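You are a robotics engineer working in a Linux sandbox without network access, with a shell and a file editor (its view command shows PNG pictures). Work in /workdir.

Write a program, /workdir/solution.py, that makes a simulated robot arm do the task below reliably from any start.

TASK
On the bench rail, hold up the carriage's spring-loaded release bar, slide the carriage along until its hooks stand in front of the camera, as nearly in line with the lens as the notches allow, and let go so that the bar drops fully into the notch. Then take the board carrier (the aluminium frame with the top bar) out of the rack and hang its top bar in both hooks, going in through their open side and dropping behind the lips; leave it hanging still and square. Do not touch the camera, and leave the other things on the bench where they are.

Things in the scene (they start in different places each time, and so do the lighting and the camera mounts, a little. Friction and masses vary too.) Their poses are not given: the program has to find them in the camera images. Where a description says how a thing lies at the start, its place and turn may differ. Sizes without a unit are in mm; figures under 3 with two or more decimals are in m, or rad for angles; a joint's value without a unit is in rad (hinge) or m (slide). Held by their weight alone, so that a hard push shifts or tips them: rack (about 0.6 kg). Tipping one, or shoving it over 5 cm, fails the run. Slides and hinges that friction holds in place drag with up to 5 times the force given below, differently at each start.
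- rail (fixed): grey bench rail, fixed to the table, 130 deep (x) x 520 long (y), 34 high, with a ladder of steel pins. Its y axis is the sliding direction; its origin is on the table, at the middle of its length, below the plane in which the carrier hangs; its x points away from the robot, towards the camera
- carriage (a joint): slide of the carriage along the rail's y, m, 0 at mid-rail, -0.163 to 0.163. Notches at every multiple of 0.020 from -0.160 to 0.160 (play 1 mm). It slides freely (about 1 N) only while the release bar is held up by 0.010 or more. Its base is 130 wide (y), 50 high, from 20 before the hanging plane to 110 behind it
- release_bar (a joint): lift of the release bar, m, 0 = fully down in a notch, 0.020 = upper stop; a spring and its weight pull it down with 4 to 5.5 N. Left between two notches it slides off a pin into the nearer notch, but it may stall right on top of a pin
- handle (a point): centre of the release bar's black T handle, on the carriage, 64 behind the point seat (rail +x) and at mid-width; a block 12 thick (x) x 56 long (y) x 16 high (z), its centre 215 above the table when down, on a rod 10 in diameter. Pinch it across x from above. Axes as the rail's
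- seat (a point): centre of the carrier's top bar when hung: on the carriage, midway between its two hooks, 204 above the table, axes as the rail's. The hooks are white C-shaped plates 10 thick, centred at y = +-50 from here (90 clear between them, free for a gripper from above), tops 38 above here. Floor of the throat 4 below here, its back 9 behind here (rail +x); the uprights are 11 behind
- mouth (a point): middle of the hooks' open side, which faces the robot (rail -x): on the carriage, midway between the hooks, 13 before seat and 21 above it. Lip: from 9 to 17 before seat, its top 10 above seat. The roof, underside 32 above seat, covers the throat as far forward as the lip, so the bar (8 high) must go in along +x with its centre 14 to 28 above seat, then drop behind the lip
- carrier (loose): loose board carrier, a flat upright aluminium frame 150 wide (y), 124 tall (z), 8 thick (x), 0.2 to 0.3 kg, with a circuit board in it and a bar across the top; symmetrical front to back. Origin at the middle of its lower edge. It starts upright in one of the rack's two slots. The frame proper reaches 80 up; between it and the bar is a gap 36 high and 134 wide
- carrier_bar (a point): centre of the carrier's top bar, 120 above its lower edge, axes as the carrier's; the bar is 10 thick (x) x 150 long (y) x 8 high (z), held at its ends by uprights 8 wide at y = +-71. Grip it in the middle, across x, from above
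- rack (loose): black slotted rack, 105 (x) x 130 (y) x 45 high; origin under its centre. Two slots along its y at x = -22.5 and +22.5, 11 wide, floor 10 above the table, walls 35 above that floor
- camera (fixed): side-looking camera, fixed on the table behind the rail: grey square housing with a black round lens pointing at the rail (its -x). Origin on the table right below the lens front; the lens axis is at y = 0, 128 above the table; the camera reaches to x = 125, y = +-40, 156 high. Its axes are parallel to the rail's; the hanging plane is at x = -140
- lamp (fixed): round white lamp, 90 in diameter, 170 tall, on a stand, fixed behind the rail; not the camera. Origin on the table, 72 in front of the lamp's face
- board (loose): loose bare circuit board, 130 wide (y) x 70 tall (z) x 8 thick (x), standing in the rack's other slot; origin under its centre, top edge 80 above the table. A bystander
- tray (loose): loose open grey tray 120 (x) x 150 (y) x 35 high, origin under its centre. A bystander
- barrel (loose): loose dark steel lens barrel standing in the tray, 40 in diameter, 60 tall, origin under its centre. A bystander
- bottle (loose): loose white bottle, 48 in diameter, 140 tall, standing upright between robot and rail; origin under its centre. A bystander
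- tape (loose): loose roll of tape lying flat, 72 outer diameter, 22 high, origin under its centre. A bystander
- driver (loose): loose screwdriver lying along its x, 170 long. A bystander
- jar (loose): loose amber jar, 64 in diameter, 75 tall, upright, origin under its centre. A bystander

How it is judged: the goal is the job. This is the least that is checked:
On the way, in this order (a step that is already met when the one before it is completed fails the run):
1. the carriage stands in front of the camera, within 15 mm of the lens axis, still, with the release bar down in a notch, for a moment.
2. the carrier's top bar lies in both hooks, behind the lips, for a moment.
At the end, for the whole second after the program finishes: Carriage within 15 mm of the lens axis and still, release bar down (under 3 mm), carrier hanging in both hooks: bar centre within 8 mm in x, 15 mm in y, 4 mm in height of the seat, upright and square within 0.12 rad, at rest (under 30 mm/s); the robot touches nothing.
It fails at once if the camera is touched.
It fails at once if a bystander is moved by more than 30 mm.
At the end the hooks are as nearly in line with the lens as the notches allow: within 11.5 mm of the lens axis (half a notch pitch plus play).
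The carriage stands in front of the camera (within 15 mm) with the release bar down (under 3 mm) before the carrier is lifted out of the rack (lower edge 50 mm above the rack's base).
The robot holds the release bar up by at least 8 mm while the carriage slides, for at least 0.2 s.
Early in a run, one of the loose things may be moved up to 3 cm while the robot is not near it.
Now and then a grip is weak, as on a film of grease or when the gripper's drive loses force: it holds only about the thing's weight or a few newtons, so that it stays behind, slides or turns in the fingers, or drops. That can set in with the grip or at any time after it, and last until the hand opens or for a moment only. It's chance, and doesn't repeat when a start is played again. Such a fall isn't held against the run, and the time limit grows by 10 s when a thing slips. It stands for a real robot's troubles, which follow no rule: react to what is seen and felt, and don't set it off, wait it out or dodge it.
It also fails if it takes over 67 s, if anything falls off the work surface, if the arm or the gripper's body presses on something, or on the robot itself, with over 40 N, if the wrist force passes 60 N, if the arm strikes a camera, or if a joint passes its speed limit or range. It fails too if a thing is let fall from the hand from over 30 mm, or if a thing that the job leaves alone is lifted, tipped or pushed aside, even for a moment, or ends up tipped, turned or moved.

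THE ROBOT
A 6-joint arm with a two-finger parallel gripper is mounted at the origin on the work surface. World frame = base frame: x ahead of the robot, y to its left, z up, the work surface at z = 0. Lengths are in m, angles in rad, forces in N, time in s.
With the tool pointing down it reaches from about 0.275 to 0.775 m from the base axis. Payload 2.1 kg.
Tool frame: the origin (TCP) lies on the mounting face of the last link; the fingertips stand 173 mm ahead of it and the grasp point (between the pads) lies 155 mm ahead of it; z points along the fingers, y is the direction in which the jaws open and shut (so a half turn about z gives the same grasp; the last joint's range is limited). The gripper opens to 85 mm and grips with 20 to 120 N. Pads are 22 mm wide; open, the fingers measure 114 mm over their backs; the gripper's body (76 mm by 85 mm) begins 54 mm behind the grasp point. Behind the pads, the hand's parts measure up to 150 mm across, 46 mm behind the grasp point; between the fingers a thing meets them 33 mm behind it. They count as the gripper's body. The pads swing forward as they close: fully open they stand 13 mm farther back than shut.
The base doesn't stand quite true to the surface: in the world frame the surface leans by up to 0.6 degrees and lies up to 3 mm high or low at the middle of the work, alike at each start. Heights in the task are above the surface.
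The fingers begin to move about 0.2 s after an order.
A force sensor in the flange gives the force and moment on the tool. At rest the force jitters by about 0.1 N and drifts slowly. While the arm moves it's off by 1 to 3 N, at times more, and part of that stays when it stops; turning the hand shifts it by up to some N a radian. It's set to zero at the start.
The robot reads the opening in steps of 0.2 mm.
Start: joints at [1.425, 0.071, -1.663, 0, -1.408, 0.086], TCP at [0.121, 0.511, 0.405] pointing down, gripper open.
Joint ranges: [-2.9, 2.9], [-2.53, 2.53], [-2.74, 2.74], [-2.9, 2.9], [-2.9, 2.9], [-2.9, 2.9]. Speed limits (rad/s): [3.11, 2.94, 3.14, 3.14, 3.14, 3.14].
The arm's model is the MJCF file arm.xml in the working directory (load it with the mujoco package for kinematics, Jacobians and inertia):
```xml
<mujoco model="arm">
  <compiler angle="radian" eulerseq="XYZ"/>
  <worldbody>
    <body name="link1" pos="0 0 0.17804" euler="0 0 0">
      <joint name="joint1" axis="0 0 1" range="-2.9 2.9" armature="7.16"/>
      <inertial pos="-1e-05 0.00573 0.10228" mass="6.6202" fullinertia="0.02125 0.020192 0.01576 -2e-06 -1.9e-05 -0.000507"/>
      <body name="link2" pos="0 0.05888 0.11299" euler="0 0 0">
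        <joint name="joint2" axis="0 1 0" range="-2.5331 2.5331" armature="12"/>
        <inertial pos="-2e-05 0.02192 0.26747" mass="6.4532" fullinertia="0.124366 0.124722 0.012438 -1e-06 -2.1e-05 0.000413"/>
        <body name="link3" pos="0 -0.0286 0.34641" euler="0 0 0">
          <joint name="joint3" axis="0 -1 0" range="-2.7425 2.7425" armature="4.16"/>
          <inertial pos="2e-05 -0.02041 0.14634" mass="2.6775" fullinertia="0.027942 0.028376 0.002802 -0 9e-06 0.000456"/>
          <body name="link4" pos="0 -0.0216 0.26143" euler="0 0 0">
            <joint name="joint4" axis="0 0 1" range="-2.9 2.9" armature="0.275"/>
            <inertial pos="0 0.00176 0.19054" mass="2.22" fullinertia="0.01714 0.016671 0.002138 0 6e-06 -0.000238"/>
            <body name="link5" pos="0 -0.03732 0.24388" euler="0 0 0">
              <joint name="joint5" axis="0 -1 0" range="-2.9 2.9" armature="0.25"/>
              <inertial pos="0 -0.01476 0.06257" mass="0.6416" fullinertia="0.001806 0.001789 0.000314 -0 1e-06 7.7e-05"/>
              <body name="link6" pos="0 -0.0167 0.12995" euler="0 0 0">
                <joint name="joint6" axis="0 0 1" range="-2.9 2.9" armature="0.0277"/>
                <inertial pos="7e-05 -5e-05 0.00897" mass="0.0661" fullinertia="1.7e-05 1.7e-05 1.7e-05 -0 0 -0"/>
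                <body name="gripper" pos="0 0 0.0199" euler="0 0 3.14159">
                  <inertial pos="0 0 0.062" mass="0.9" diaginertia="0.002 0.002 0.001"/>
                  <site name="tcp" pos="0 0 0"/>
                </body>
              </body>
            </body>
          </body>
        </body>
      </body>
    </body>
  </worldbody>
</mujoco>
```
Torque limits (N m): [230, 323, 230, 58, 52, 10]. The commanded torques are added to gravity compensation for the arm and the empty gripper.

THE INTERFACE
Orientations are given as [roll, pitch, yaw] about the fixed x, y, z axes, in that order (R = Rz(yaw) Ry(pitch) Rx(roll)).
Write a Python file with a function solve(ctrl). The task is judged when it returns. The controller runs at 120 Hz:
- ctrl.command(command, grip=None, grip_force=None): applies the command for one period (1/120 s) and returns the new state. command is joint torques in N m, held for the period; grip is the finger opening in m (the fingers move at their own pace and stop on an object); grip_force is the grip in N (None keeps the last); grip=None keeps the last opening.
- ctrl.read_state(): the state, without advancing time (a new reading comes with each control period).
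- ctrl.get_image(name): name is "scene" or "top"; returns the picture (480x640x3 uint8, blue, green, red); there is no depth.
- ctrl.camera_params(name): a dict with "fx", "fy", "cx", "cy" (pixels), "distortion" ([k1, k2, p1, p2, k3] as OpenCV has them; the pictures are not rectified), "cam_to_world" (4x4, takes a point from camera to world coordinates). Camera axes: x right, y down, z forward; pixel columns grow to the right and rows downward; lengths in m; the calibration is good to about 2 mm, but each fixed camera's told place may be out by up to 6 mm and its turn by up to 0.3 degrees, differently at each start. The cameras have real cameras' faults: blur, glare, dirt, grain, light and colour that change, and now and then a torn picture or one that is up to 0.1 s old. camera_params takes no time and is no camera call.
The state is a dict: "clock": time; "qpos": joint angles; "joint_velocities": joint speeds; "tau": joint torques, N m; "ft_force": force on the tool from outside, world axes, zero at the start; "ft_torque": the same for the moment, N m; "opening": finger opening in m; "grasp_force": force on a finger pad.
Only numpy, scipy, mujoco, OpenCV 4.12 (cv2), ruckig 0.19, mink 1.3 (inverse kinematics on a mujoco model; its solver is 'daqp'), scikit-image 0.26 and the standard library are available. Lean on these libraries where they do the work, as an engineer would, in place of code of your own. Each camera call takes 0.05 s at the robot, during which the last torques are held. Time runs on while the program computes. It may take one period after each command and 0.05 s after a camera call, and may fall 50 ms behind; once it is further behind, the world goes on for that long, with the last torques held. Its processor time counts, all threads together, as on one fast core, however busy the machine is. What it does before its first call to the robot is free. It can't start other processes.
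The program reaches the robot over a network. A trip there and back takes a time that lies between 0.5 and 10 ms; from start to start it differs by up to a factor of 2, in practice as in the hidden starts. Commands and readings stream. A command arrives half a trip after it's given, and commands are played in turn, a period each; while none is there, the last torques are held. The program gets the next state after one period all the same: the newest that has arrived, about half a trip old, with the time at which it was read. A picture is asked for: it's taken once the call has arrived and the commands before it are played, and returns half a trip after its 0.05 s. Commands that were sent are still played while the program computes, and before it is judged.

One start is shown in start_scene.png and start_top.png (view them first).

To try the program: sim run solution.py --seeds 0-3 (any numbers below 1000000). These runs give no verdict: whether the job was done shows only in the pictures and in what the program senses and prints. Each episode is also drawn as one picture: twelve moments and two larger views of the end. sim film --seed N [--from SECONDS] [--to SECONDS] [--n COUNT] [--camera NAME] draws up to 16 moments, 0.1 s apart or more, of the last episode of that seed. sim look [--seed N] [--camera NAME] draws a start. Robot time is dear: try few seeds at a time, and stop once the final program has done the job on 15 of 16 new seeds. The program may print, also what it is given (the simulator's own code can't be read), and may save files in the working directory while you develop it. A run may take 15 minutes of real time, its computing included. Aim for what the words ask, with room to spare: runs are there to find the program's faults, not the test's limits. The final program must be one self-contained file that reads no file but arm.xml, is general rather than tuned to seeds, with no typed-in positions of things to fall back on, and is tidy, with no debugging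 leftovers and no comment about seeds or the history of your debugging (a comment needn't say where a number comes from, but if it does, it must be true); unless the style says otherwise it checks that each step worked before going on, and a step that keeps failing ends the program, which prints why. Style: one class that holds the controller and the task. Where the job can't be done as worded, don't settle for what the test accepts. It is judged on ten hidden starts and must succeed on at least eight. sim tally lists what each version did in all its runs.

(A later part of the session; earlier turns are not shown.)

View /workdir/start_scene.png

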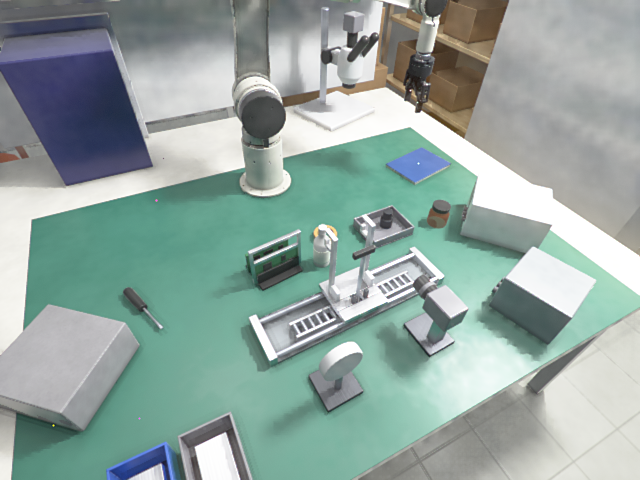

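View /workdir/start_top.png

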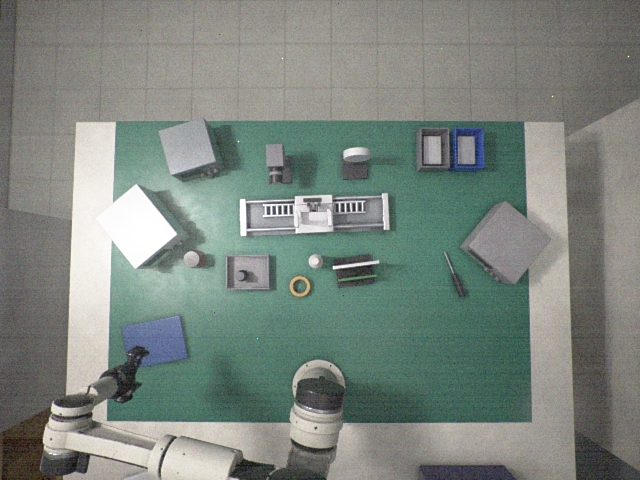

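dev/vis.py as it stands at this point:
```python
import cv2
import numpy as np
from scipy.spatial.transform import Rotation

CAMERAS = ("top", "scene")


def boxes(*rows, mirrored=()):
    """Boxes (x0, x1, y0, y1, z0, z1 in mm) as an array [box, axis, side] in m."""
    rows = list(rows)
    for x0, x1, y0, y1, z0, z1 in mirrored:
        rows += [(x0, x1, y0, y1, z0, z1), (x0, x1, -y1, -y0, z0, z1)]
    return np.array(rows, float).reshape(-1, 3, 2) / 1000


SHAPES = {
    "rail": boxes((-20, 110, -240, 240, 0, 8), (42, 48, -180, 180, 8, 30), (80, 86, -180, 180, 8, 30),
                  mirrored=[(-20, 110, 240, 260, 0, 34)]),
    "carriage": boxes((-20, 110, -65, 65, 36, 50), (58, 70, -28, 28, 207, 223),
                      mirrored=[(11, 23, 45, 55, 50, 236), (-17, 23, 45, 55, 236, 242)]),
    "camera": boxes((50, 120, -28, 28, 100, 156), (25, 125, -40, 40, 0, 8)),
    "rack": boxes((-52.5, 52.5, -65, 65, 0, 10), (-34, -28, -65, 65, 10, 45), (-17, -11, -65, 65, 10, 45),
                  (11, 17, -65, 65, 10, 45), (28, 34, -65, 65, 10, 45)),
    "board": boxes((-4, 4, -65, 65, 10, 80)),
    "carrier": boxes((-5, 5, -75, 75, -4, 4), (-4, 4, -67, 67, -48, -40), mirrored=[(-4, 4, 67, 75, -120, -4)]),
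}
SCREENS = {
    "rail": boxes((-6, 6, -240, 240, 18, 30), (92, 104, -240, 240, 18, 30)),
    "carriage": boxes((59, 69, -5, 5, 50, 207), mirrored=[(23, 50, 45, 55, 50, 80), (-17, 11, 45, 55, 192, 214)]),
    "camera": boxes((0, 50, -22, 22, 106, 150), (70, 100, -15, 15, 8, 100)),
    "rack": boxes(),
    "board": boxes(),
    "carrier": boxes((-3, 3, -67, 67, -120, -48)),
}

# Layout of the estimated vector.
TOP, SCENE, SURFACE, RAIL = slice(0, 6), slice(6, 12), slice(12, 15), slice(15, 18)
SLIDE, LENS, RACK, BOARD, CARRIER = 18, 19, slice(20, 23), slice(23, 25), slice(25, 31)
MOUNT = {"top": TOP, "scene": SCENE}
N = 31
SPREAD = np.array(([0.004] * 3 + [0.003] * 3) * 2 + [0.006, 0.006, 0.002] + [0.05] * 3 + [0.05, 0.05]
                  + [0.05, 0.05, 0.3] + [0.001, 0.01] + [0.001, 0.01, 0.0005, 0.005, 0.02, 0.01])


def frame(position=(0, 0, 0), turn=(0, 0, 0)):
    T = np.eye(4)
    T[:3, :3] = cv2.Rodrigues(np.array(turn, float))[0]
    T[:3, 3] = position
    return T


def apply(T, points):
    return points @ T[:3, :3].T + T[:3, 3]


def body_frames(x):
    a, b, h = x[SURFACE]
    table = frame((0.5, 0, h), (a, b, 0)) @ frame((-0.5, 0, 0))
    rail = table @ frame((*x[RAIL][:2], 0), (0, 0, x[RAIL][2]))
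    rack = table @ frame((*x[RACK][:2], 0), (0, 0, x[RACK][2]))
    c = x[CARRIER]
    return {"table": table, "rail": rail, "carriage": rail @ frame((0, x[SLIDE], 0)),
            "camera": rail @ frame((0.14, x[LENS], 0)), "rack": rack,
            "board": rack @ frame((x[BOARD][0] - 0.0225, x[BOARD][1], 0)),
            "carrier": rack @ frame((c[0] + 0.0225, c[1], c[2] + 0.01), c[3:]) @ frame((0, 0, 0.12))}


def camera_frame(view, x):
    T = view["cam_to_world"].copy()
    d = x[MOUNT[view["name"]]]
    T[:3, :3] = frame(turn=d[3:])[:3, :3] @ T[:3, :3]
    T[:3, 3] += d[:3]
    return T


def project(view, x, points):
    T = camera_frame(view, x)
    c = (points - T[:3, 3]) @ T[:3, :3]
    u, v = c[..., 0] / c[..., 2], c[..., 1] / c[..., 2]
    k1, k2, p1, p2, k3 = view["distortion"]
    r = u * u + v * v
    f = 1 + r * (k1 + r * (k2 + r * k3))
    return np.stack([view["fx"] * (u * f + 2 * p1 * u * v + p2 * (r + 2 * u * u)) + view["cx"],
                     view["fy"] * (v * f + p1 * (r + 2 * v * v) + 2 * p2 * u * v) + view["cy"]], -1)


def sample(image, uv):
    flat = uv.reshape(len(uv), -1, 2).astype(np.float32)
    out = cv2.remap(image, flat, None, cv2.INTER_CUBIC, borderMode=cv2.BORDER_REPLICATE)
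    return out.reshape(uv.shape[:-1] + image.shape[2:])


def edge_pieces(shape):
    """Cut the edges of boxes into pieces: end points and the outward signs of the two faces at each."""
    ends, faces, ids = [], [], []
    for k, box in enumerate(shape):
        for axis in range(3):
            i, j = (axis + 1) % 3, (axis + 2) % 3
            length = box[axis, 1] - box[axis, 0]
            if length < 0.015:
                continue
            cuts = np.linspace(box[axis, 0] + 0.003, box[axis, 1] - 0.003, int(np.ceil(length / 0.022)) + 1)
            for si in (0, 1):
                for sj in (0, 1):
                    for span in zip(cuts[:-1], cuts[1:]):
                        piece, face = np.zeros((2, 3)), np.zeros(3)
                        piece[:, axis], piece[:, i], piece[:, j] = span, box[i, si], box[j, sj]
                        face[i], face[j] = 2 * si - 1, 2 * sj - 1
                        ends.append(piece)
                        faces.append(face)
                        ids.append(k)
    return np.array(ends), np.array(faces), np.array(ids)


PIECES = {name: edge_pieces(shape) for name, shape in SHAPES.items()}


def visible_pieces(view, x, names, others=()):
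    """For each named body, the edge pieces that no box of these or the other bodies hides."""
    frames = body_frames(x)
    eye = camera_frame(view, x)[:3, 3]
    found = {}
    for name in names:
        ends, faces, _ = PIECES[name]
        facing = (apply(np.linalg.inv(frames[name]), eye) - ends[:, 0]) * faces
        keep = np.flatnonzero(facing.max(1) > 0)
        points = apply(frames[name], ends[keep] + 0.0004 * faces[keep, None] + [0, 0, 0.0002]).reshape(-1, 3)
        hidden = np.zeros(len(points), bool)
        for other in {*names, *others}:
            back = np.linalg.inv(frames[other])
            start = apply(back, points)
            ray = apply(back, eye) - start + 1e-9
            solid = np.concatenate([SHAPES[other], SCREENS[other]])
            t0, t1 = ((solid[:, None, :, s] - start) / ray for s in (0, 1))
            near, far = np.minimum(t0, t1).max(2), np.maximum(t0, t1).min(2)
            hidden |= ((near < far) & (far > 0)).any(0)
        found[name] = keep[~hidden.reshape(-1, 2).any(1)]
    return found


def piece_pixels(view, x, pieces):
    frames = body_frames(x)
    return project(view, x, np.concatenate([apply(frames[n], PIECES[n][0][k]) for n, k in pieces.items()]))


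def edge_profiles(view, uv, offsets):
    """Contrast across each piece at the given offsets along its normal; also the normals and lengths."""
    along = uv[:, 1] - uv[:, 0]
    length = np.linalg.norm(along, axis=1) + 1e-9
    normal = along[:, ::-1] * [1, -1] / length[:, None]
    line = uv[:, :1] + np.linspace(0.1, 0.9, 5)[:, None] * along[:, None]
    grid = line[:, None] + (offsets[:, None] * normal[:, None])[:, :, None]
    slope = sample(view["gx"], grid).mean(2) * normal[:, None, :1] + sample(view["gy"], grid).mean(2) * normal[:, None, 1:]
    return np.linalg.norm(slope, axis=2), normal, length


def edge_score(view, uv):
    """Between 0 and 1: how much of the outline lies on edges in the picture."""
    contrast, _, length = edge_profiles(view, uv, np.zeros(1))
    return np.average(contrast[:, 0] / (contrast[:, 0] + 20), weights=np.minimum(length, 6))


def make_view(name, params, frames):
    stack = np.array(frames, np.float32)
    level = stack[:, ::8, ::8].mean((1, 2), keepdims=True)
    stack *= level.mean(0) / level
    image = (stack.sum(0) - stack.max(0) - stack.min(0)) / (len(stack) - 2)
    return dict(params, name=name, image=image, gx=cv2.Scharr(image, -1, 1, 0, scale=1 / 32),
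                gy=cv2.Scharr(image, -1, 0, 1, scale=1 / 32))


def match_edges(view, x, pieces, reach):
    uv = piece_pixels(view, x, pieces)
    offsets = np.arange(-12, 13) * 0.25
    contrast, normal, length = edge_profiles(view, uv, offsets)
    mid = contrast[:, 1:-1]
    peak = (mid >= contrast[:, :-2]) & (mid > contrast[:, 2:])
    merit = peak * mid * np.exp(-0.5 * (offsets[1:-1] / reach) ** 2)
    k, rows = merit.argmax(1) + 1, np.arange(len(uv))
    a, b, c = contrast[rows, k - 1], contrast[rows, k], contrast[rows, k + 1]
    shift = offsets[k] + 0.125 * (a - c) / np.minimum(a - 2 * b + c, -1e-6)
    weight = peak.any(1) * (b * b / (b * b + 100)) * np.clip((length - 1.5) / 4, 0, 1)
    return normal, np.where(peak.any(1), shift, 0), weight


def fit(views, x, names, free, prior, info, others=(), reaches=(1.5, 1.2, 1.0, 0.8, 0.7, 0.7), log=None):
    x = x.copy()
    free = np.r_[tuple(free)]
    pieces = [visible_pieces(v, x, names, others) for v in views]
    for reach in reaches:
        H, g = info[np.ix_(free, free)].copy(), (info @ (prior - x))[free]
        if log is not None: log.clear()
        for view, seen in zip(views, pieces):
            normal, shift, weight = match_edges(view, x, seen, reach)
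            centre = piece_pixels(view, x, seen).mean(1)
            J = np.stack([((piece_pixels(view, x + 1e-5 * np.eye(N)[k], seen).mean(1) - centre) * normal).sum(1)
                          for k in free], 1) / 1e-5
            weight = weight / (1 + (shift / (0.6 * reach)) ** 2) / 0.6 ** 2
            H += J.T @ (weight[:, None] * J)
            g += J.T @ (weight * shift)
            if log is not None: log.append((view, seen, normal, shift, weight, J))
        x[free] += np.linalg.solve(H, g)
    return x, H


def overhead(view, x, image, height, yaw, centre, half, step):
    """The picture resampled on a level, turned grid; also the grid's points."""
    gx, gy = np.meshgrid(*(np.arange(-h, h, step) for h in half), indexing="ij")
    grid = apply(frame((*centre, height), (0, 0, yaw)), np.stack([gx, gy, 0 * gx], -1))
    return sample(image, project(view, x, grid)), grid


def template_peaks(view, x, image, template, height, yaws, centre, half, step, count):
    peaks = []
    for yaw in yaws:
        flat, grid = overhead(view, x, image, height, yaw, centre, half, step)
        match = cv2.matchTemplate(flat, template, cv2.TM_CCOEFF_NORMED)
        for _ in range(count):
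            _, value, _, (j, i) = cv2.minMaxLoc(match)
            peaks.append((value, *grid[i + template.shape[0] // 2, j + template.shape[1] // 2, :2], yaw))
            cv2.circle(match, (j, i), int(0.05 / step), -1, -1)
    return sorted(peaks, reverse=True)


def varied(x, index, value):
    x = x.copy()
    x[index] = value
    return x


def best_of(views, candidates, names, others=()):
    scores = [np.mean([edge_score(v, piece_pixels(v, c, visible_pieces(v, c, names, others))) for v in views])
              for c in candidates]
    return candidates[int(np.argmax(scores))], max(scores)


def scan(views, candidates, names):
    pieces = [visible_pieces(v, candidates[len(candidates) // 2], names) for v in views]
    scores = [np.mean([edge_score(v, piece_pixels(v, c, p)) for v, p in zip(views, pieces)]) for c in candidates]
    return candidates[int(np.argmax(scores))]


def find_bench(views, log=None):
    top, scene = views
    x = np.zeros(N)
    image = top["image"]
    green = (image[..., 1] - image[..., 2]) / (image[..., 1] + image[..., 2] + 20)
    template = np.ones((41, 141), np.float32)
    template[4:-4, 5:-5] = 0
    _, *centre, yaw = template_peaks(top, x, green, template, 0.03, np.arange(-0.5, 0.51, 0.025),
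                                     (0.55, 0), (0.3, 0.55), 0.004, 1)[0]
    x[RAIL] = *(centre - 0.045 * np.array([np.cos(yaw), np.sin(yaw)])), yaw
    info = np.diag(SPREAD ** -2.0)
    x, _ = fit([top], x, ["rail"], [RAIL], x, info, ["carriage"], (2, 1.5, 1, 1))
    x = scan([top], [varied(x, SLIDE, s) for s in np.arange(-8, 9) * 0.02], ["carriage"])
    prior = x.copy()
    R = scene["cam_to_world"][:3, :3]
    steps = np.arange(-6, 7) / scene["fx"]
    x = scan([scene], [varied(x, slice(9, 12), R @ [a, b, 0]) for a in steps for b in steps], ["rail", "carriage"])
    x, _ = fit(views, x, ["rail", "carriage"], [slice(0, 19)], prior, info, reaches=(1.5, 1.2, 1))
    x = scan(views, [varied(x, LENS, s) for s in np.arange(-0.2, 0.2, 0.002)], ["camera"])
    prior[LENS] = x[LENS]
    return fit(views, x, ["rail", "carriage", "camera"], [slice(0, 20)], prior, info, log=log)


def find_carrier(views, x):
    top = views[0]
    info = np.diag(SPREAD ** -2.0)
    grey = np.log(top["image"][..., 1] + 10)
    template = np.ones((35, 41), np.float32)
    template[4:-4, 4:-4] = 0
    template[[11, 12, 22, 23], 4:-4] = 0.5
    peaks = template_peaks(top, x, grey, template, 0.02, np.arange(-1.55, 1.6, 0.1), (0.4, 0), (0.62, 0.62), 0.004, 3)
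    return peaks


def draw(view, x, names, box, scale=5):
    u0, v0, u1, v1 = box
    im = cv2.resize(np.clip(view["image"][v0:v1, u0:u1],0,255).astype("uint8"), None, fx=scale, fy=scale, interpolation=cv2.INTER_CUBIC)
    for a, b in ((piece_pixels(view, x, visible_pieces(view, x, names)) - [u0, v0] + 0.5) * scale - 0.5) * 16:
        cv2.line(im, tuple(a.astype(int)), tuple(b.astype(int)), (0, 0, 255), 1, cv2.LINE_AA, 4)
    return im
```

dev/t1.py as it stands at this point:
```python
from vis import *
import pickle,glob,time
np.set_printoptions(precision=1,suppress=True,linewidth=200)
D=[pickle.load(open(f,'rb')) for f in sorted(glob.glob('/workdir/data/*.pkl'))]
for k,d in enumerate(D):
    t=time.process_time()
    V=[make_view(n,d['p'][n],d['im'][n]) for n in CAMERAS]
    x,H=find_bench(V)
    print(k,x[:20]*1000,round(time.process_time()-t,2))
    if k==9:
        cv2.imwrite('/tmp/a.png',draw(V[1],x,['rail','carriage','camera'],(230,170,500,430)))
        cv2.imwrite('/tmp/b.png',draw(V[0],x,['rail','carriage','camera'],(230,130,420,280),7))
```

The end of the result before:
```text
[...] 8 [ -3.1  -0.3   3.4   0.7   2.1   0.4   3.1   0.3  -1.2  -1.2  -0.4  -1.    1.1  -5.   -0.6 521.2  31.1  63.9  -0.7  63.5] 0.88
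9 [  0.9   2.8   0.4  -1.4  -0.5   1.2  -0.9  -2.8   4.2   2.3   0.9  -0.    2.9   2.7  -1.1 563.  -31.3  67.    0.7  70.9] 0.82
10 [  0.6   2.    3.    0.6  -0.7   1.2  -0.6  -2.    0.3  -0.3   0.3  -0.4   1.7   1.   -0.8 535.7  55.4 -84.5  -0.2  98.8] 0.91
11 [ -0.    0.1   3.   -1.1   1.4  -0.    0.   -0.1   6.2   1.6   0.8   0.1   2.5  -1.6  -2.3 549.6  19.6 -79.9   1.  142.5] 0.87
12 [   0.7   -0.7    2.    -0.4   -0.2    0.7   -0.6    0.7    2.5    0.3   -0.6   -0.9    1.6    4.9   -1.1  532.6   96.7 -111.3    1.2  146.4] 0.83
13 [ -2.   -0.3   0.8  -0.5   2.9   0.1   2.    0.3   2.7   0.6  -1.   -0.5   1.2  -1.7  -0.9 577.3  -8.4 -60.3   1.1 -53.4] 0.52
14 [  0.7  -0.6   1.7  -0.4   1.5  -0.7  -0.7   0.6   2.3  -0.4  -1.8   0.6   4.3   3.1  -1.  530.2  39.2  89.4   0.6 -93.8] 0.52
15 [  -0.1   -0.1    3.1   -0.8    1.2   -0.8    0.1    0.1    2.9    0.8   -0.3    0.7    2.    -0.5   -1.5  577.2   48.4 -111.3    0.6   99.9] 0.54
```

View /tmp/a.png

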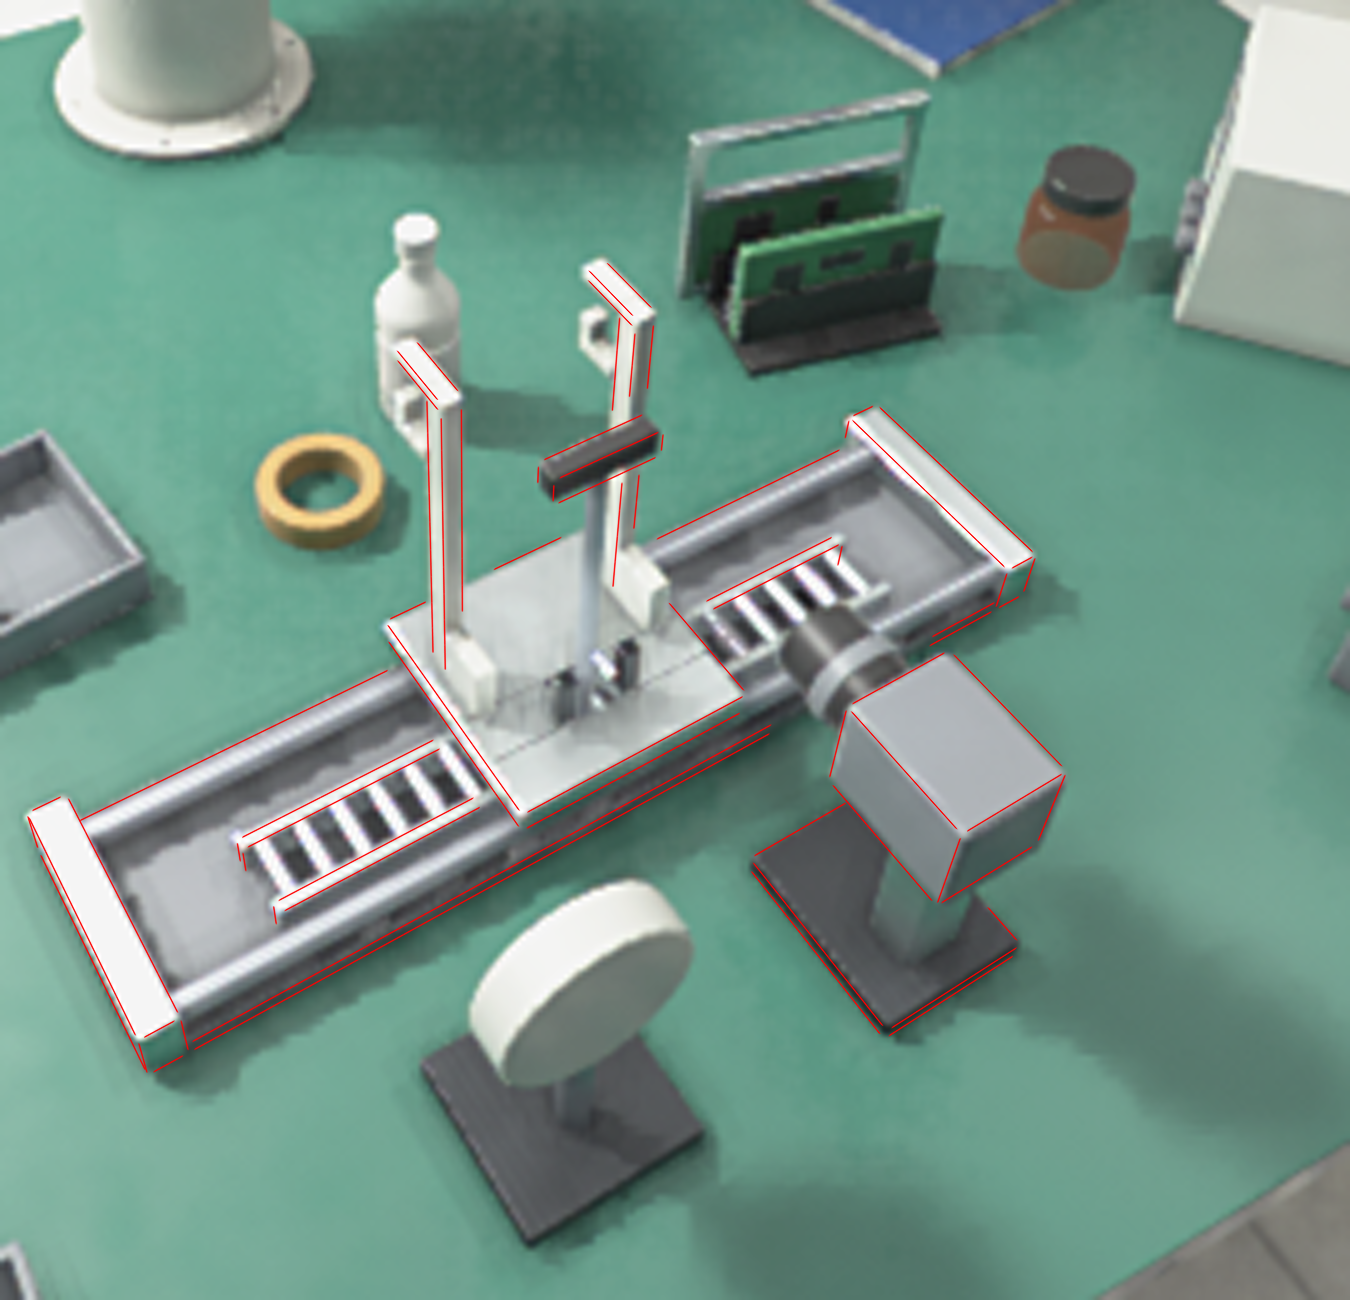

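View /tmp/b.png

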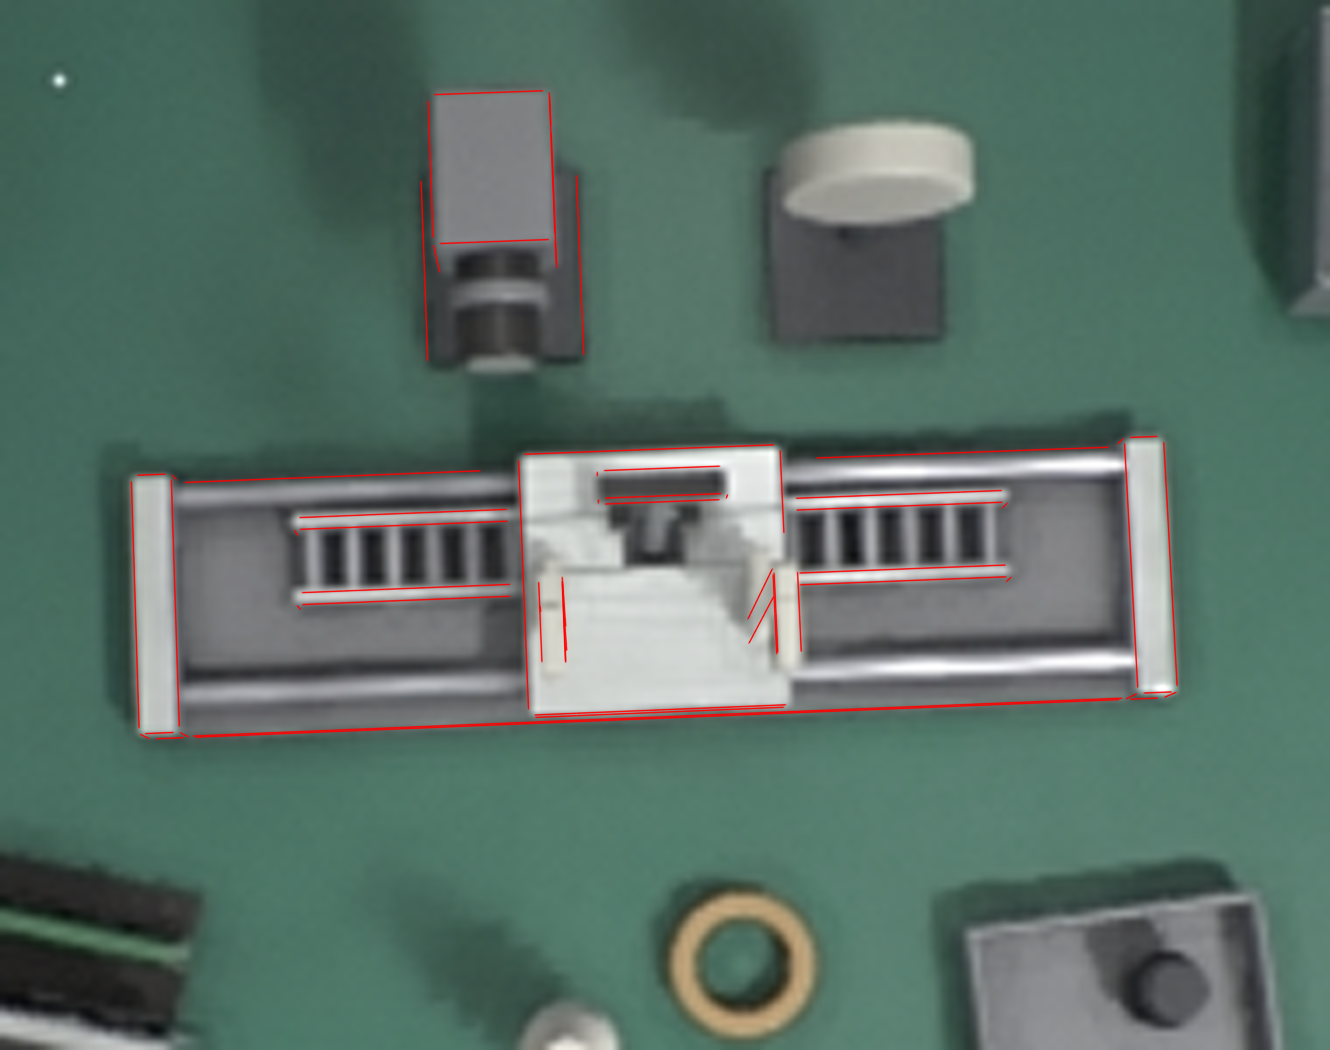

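```bash
cd /workdir/dev; python - <<'E'
s=open('vis.py').read()
a=s.index('def find_carrier');b=s.index('def draw')
s=s[:a]+'''def find_carrier(views, x, log=None):
    top = views[0]
    info = np.diag(SPREAD ** -2.0)
    names = ["rack", "board", "carrier"]
    fixed = ["carriage"]
    grey = np.log(top["image"][..., 1] + 10)
    template = np.ones((27, 32), np.float32)
    template[3:-3, 3:-3] = 0
    template[[8, 9, 17, 18], 3:-3] = 0.5
    peaks = template_peaks(top, x, grey, template, 0.02, np.arange(-1.5, 1.6, 0.15), (0.35, 0), (0.55, 0.55), 0.005, 3)
    starts = []
    for peak in peaks:
        if len(starts) < 3 and all(np.hypot(peak[1] - s[0], peak[2] - s[1]) > 0.04 for s in starts):
            starts.append(np.array(peak[1:]))
    print(np.round(peaks[0],2),end=' ')
    x = varied(x, slice(23, 31), 0)
    found = []
    for start in starts:
        for flip in (0, np.pi):
            c = varied(x, RACK, start + [0, 0, flip])
            across = np.array([np.cos(start[2]), np.sin(start[2]), 0])
            along = np.array([-across[1], across[0], 0])
            c = scan(views, [varied(c, RACK, c[RACK] + d * across + [0, 0, a])
                             for d in np.arange(-3, 4) * 0.003 for a in np.arange(-3, 4) * 0.04], names)
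            c = scan(views, [varied(c, RACK, c[RACK] + d * along) for d in np.arange(-5, 6) * 0.003], names)
            c, _ = fit(views, c, names, [RACK], c, info, fixed, (1.5, 1))
            found.append(c)
    print([round(best_of(views,[c],names,fixed)[1],2) for c in found],end=' ')
    x, score = best_of(views, found, names, fixed)
    return fit(views, x, names, [RACK, BOARD, CARRIER], x, info, fixed, log=log)[0], score


'''+s[b:]
open('vis.py','w').write(s)
E
cat > t2.py <<'E'
from vis import *
import pickle,glob,time
np.set_printoptions(precision=2,suppress=True,linewidth=200,legacy='1.25')
D=[pickle.load(open(f,'rb')) for f in sorted(glob.glob('/workdir/data/*.pkl'))]
X=[];T=[]
for k,d in enumerate(D):
    V=[make_view(n,d['p'][n],d['im'][n]) for n in CAMERAS]
    x,H=find_bench(V)
    t=time.process_time()
    x,s=find_carrier(V,x)
    F=body_frames(x);rel=np.linalg.inv(F['rail'])@F['carrier']
    print(k,np.round(x[20:]*1000,1),round(time.process_time()-t,2),np.round(rel[:3,3]*1000), round(x[LENS]*1000))
    X.append(x)
    for v in V:
        u,w=project(v,x,F['rack'][:3,3]+[0,0,.06]).astype(int)
        T.append(draw(v,x,['rack','board','carrier'],(u-42,w-42,u+42,w+42),3))
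pickle.dump(X,open('X.pkl','wb'))
cv2.imwrite('/tmp/a.png',np.vstack([np.hstack(T[i:i+8]) for i in range(0,32,8)]))
E
OMP_NUM_THREADS=1 python t2.py
```

View /tmp/a.png

```text
[ 0.58 -0.02 -0.03 -1.35] [0.22, 0.22, 0.25, 0.29, 0.13, 0.14] 0 [ -28.9    6.2 3032.3   -0.5    0.9    0.3   -6.8    0.1   -0.3    3.4    1.6] 0.98 [-560. -116.  130.] 110
[0.54 0.86 0.15 1.2 ] [0.13, 0.13, 0.36, 0.26, 0.04, 0.04] 1 [ 381.6 -266.3 -283.9    0.1   -0.    -0.2   -1.8    0.1    0.   -18.2    1.2] 0.64 [-177. -324.  130.] -107
[ 0.62  0.69 -0.29 -1.05] [0.1, 0.11, 0.52, 0.59, 0.16, 0.18] 2 [ 405.3  235.5 3308.1    0.2    0.6    0.5    1.2    0.3    0.6   15.1   -1.3] 0.89 [-140.  285.  130.] -77
[ 0.59  0.88 -0.16 -1.2 ] [0.12, 0.12, 0.24, 0.3, 0.1, 0.09] 3 [ -27.6    5.8 2992.    -0.7    0.3    0.3   -0.5   -0.1   -0.2   -3.4   -0.3] 0.58 [-581.  -22.  130.] 138
[ 0.59 -0.03 -0.02 -0.3 ] [0.22, 0.28, 0.18, 0.21, 0.18, 0.18] 4 [ -33.9  -19.1 2900.5   -0.3   -2.1    0.4   -0.1   -0.    -0.3    4.9    2. ] 0.59 [-565.   15.  130.] -106
[ 0.6   0.09  0.18 -0.45] [0.12, 0.15, 0.17, 0.16, 0.21, 0.25] 5 [ -34.   -33.7 2720.6    0.2    0.3    0.1   -0.7   -0.     0.1    3.6   -1.2] 0.6 [-607. -161.  130.] -110
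[ 0.67 -0.03  0.01 -0.15] [0.25, 0.29, 0.28, 0.33, 0.14, 0.13] 6 [ 478.   234.8 2814.8   -0.8    4.7    0.4    2.5    0.1   -0.8   -4.     1.8] 0.59 [-106.  246.  130.] -87
[0.64 0.71 0.45 0.3 ] [0.22, 0.18, 0.35, 0.34, 0.26, 0.21] 7 [ 384.2 -138.2  126.8    0.5    5.1    0.1    1.9   -0.1    0.9    1.6    3.7] 0.78 [-141.  -94.  130.] 134
[ 0.62  0.42 -0.28 -0.15] [0.63, 0.53, 0.24, 0.31, 0.16, 0.17] 8 [ 416.1 -280.  -175.    -0.7   -0.3   -0.1   -0.2   -0.6   -0.1   -1.8    0.2] 0.65 [-103. -309.  129.] 63
[ 0.54  0.41  0.27 -0.15] [0.48, 0.57, 0.21, 0.23, 0.1, 0.1] 9 [ 406.8  268.7 2969.7   -0.     2.9    0.7    6.3    0.1   -1.5    0.1    0.8] 0.71 [-160.  309.  130.] 71
[0.62 0.35 0.36 0.15] [0.12, 0.11, 0.21, 0.24, 0.61, 0.51] 10 [ 436.3  166.6 -162.5   -0.1   -7.4   -0.5   -0.5    0.2   -0.1  -10.8   -0.4] 0.57 [-88. 100. 130.] 99
[ 0.61 -0.02  0.02 -0.15] [0.24, 0.29, 0.16, 0.2, 0.13, 0.11] 11 [ -29.1   10.1 3054.1   -0.6    0.2    0.4   -1.5    0.1    0.5    2.3   -2.4] 0.6 [-599.  -54.  130.] 142
[ 0.58  0.88  0.07 -0.45] [0.11, 0.11, 0.35, 0.36, 0.23, 0.22] 12 [ 495.  -358.5 2843.3   -1.    -4.7    0.4   -4.9   -0.     0.6    3.8   -3.5] 0.59 [  -9. -447.  130.] 146
[ 0.56 -0.07  0.2  -0.  ] [0.15, 0.18, 0.23, 0.24, 0.1, 0.1] 13 [ -36.4  -16.2 2914.9   -0.7   -1.6    0.5   -3.6    0.    -0.2    3.8    2.6] 0.71 [-635.  -37.  130.] -53
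[ 0.62 -0.03  0.02 -0.15] [0.27, 0.32, 0.23, 0.25, 0.28, 0.23] 14 [ -36.    10.7 3040.8    0.    -0.     0.1   -3.1   -0.     0.1   -6.    -1.2] 0.75 [-587.   29.  130.] -94
[ 0.59 -0.02  0.01 -0.15] [0.25, 0.3, 0.28, 0.2, 0.59, 0.47] 15 [ 420.1 -222.8  344.5   -0.5    0.2   -0.4    0.    -0.7   -0.1   -3.8    1.5] 0.63 [-107. -277.  129.] 100
```

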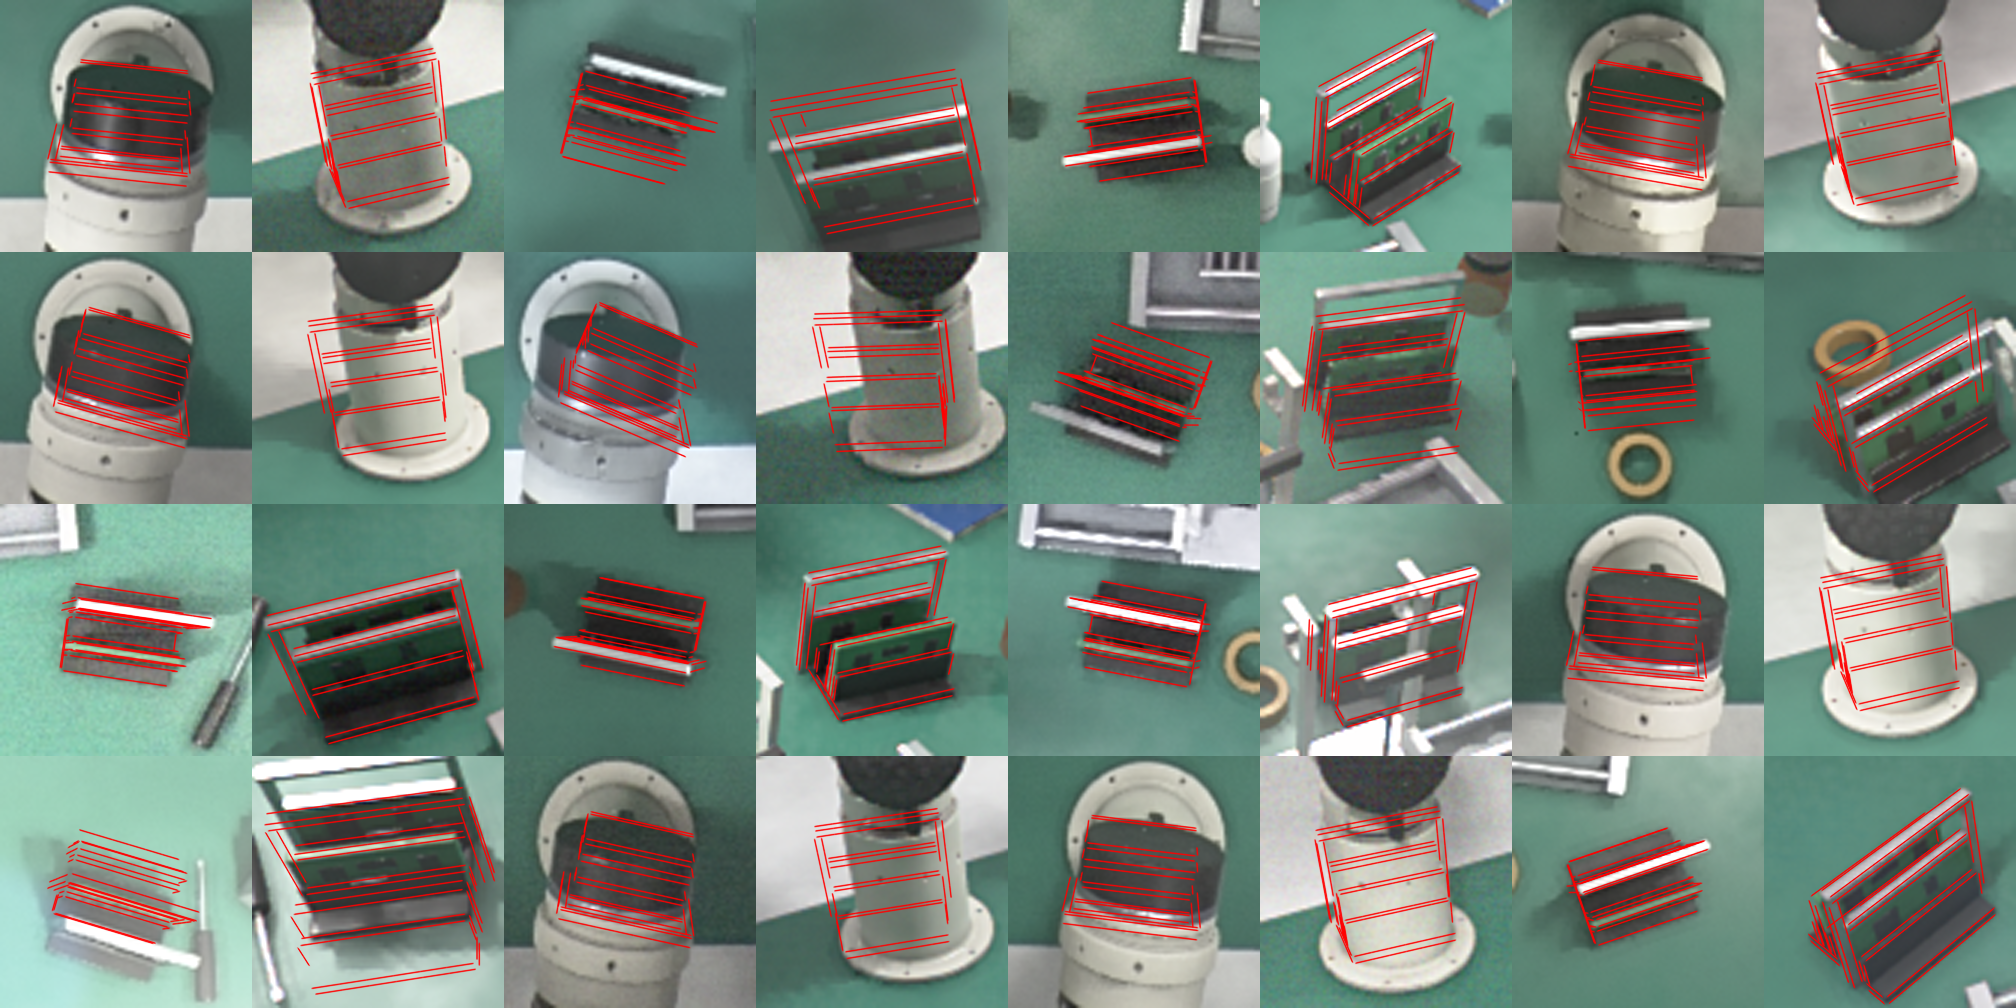

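```bash
cd /workdir/dev; python - <<'E'
s=open('vis.py').read()
a=s.index('def find_carrier');b=s.index('def draw')
s=s[:a]+'''def bar_candidates(top, x, height, count):
    """Places (x, y, yaw) within reach and off the rail where a thin bright bar shows at the given height."""
    step = 0.003
    flat, grid = overhead(top, x, np.log(top["image"][..., 2].clip(0) + 20), height, 0, (0.4, 0), (0.4, 0.62), step)
    radius = np.hypot(grid[..., 0], grid[..., 1])
    on_rail = apply(np.linalg.inv(body_frames(x)["rail"]), grid)
    allowed = (radius > 0.25) & (radius < 0.8) & ((on_rail[..., 0] < -0.035) | (abs(on_rail[..., 1]) > 0.3))
    smooth = cv2.GaussianBlur(flat, None, 0.8)
    size = flat.shape[::-1]
    best, best_yaw = np.zeros_like(flat), np.zeros_like(flat)
    for yaw in np.arange(-np.pi / 2, np.pi / 2, 0.06):
        c, s = np.cos(yaw), np.sin(yaw)
        sides = [cv2.warpAffine(smooth, np.array([[1, 0, d * s], [0, 1, d * c]]), size) for d in (-4, 4)]
        ridge = np.clip(smooth - np.maximum(*sides), -0.1, 0.6)
        line = np.zeros((51, 51), np.float32)
        t = np.arange(-24, 25, 2)
        line[np.rint(25 - t * s).astype(int), np.rint(25 + t * c).astype(int)] = 1 / len(t)
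        value = cv2.filter2D(ridge, -1, line) * allowed
        best_yaw[value > best] = yaw
        best = np.maximum(best, value)
    found = []
    for _ in range(count):
        _, value, _, (j, i) = cv2.minMaxLoc(best)
        print(round(value,2),end=' ')
        found.append(np.array([*grid[i, j, :2], best_yaw[i, j]]))
        cv2.circle(best, (j, i), 12, 0, -1)
    return found


def find_carrier(views, x, log=None):
    info = np.diag(SPREAD ** -2.0)
    names = ["rack", "board", "carrier"]
    fixed = ["carriage"]
    x = varied(x, slice(23, 31), 0)
    found = []
    for bar in bar_candidates(views[0], x, 0.134, 3):
        for flip in (0, np.pi):
            yaw = bar[2] + flip
            across, along = np.array([np.cos(yaw), np.sin(yaw), 0]), np.array([-np.sin(yaw), np.cos(yaw), 0])
            rack = bar - 0.0225 * across + [0, 0, flip]
            c = scan(views, [varied(x, RACK, rack + d * along) for d in np.arange(-6, 7) * 0.004], names)
            found.append(fit(views, c, names, [RACK], c, info, fixed, (1.5, 1))[0])
    print([round(best_of(views,[c],names,fixed)[1],2) for c in found],end=' ')
    x, score = best_of(views, found, names, fixed)
    return fit(views, x, names, [RACK, BOARD, CARRIER], x, info, fixed, log=log)[0], score


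'''+s[b:]
open('vis.py','w').write(s)
E
OMP_NUM_THREADS=1 python t2.py
```

View /tmp/a.png

```text
0.57 0.43 0.41 [0.63, 0.49, 0.57, 0.47, 0.59, 0.47] 0 [315.8 291.  311.3   0.   -5.3  -0.4   2.7  -0.    0.2  -6.7  -0.3] 0.9 [-210.  213.  130.] 110
0.6 0.45 0.44 [0.57, 0.43, 0.49, 0.36, 0.47, 0.35] 1 [ 418.2 -275.9 -274.1   -1.2   -0.     0.5   -0.2   -0.9    0.1  -12.3    3.4] 1.21 [-140. -337.  129.] -107
0.6 0.48 0.47 [0.47, 0.56, 0.21, 0.2, 0.44, 0.53] 2 [ 405.1  235.5 3308.5    0.5    0.1    0.4    1.1    0.3    0.5   14.4   -1.6] 1.23 [-140.  285.  130.] -77
0.59 0.45 0.44 [0.45, 0.56, 0.39, 0.5, 0.42, 0.49] 3 [ 365.6  315.3 2832.8    0.3    0.1    0.3   -0.9   -0.3   -0.3   -6.2    1.1] 1.02 [-221.  330.  130.] 138
0.6 0.49 0.47 [0.53, 0.6, 0.23, 0.21, 0.5, 0.6] 4 [ 370.7  239.5 3151.6   -0.1    1.1    0.4   -0.4    0.4    0.3    1.8    1.2] 0.77 [-156.  260.  130.] -106
0.56 0.44 0.41 [0.6, 0.45, 0.58, 0.43, 0.55, 0.44] 5 [379.3 290.8 656.9   0.8   0.8   0.8   2.1   0.1  -0.1  -3.4   0.9] 0.89 [-174.  193.  130.] -110
0.57 0.45 0.43 [0.45, 0.55, 0.41, 0.51, 0.45, 0.49] 6 [ 443.3  252.7 2828.7   -0.3   -0.6    0.2   -5.4   -0.1   -0.5   -9.3   -3.2] 0.8 [-138.  270.  130.] -87
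0.6 0.46 0.46 [0.57, 0.47, 0.53, 0.44, 0.52, 0.44] 7 [ 419.2 -133.6  106.7   -0.3    4.5   -0.5    0.7   -0.3   -0.1   -5.9   -1.7] 0.77 [-108.  -89.  130.] 134
0.57 0.45 0.45 [0.61, 0.46, 0.55, 0.42, 0.56, 0.43] 8 [ 415.8 -279.9 -175.2   -0.5   -0.     0.    -0.3   -0.5   -0.2   -1.2   -0.2] 0.83 [-103. -309.  129.] 63
0.59 0.46 0.46 [0.46, 0.57, 0.41, 0.53, 0.44, 0.56] 9 [ 406.8  268.8 2971.4   -0.     0.1    0.7    4.5    0.1   -1.    -0.6    1.6] 0.73 [-159.  311.  130.] 71
0.6 0.46 0.45 [0.6, 0.46, 0.54, 0.42, 0.55, 0.45] 10 [ 436.3  166.7 -163.2   -0.1    0.    -0.5   -0.6    0.2   -0.1  -10.7   -0. ] 0.73 [-88. 100. 130.] 99
0.6 0.46 0.44 [0.48, 0.62, 0.45, 0.57, 0.45, 0.55] 11 [ 402.5 -176.6 3444.4   -0.3   -0.5    0.5    4.6   -0.6   -0.6   -4.1    0.4] 0.75 [-150. -220.  129.] 142
0.37 0.31 0.28 [0.46, 0.54, 0.42, 0.51, 0.4, 0.45] 12 [ 449.8 -347.4 2824.3    0.1    1.4    0.5    4.1   -0.1    0.5   22.5    0.7] 0.73 [ -59. -449.  130.] 146
0.58 0.43 0.43 [0.48, 0.58, 0.46, 0.55, 0.44, 0.56] 13 [ 486.5  217.4 3086.4    0.4   -1.4    0.2   -6.2   -0.3    0.1   14.6    2.4] 0.72 [-129.  226.  130.] -53
0.58 0.46 0.43 [0.48, 0.57, 0.44, 0.51, 0.46, 0.51] 14 [ 419.1 -317.8 2841.7    0.5   -0.2    1.1   -2.1    0.2   -1.2   21.5    1. ] 0.71 [-166. -334.  130.] -94
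0.59 0.45 0.44 [0.59, 0.45, 0.55, 0.42, 0.55, 0.43] 15 [ 420.  -222.7  344.6   -0.5    0.1   -0.4   -0.    -0.7   -0.1   -3.8    1.5] 0.76 [-107. -277.  129.] 100
```

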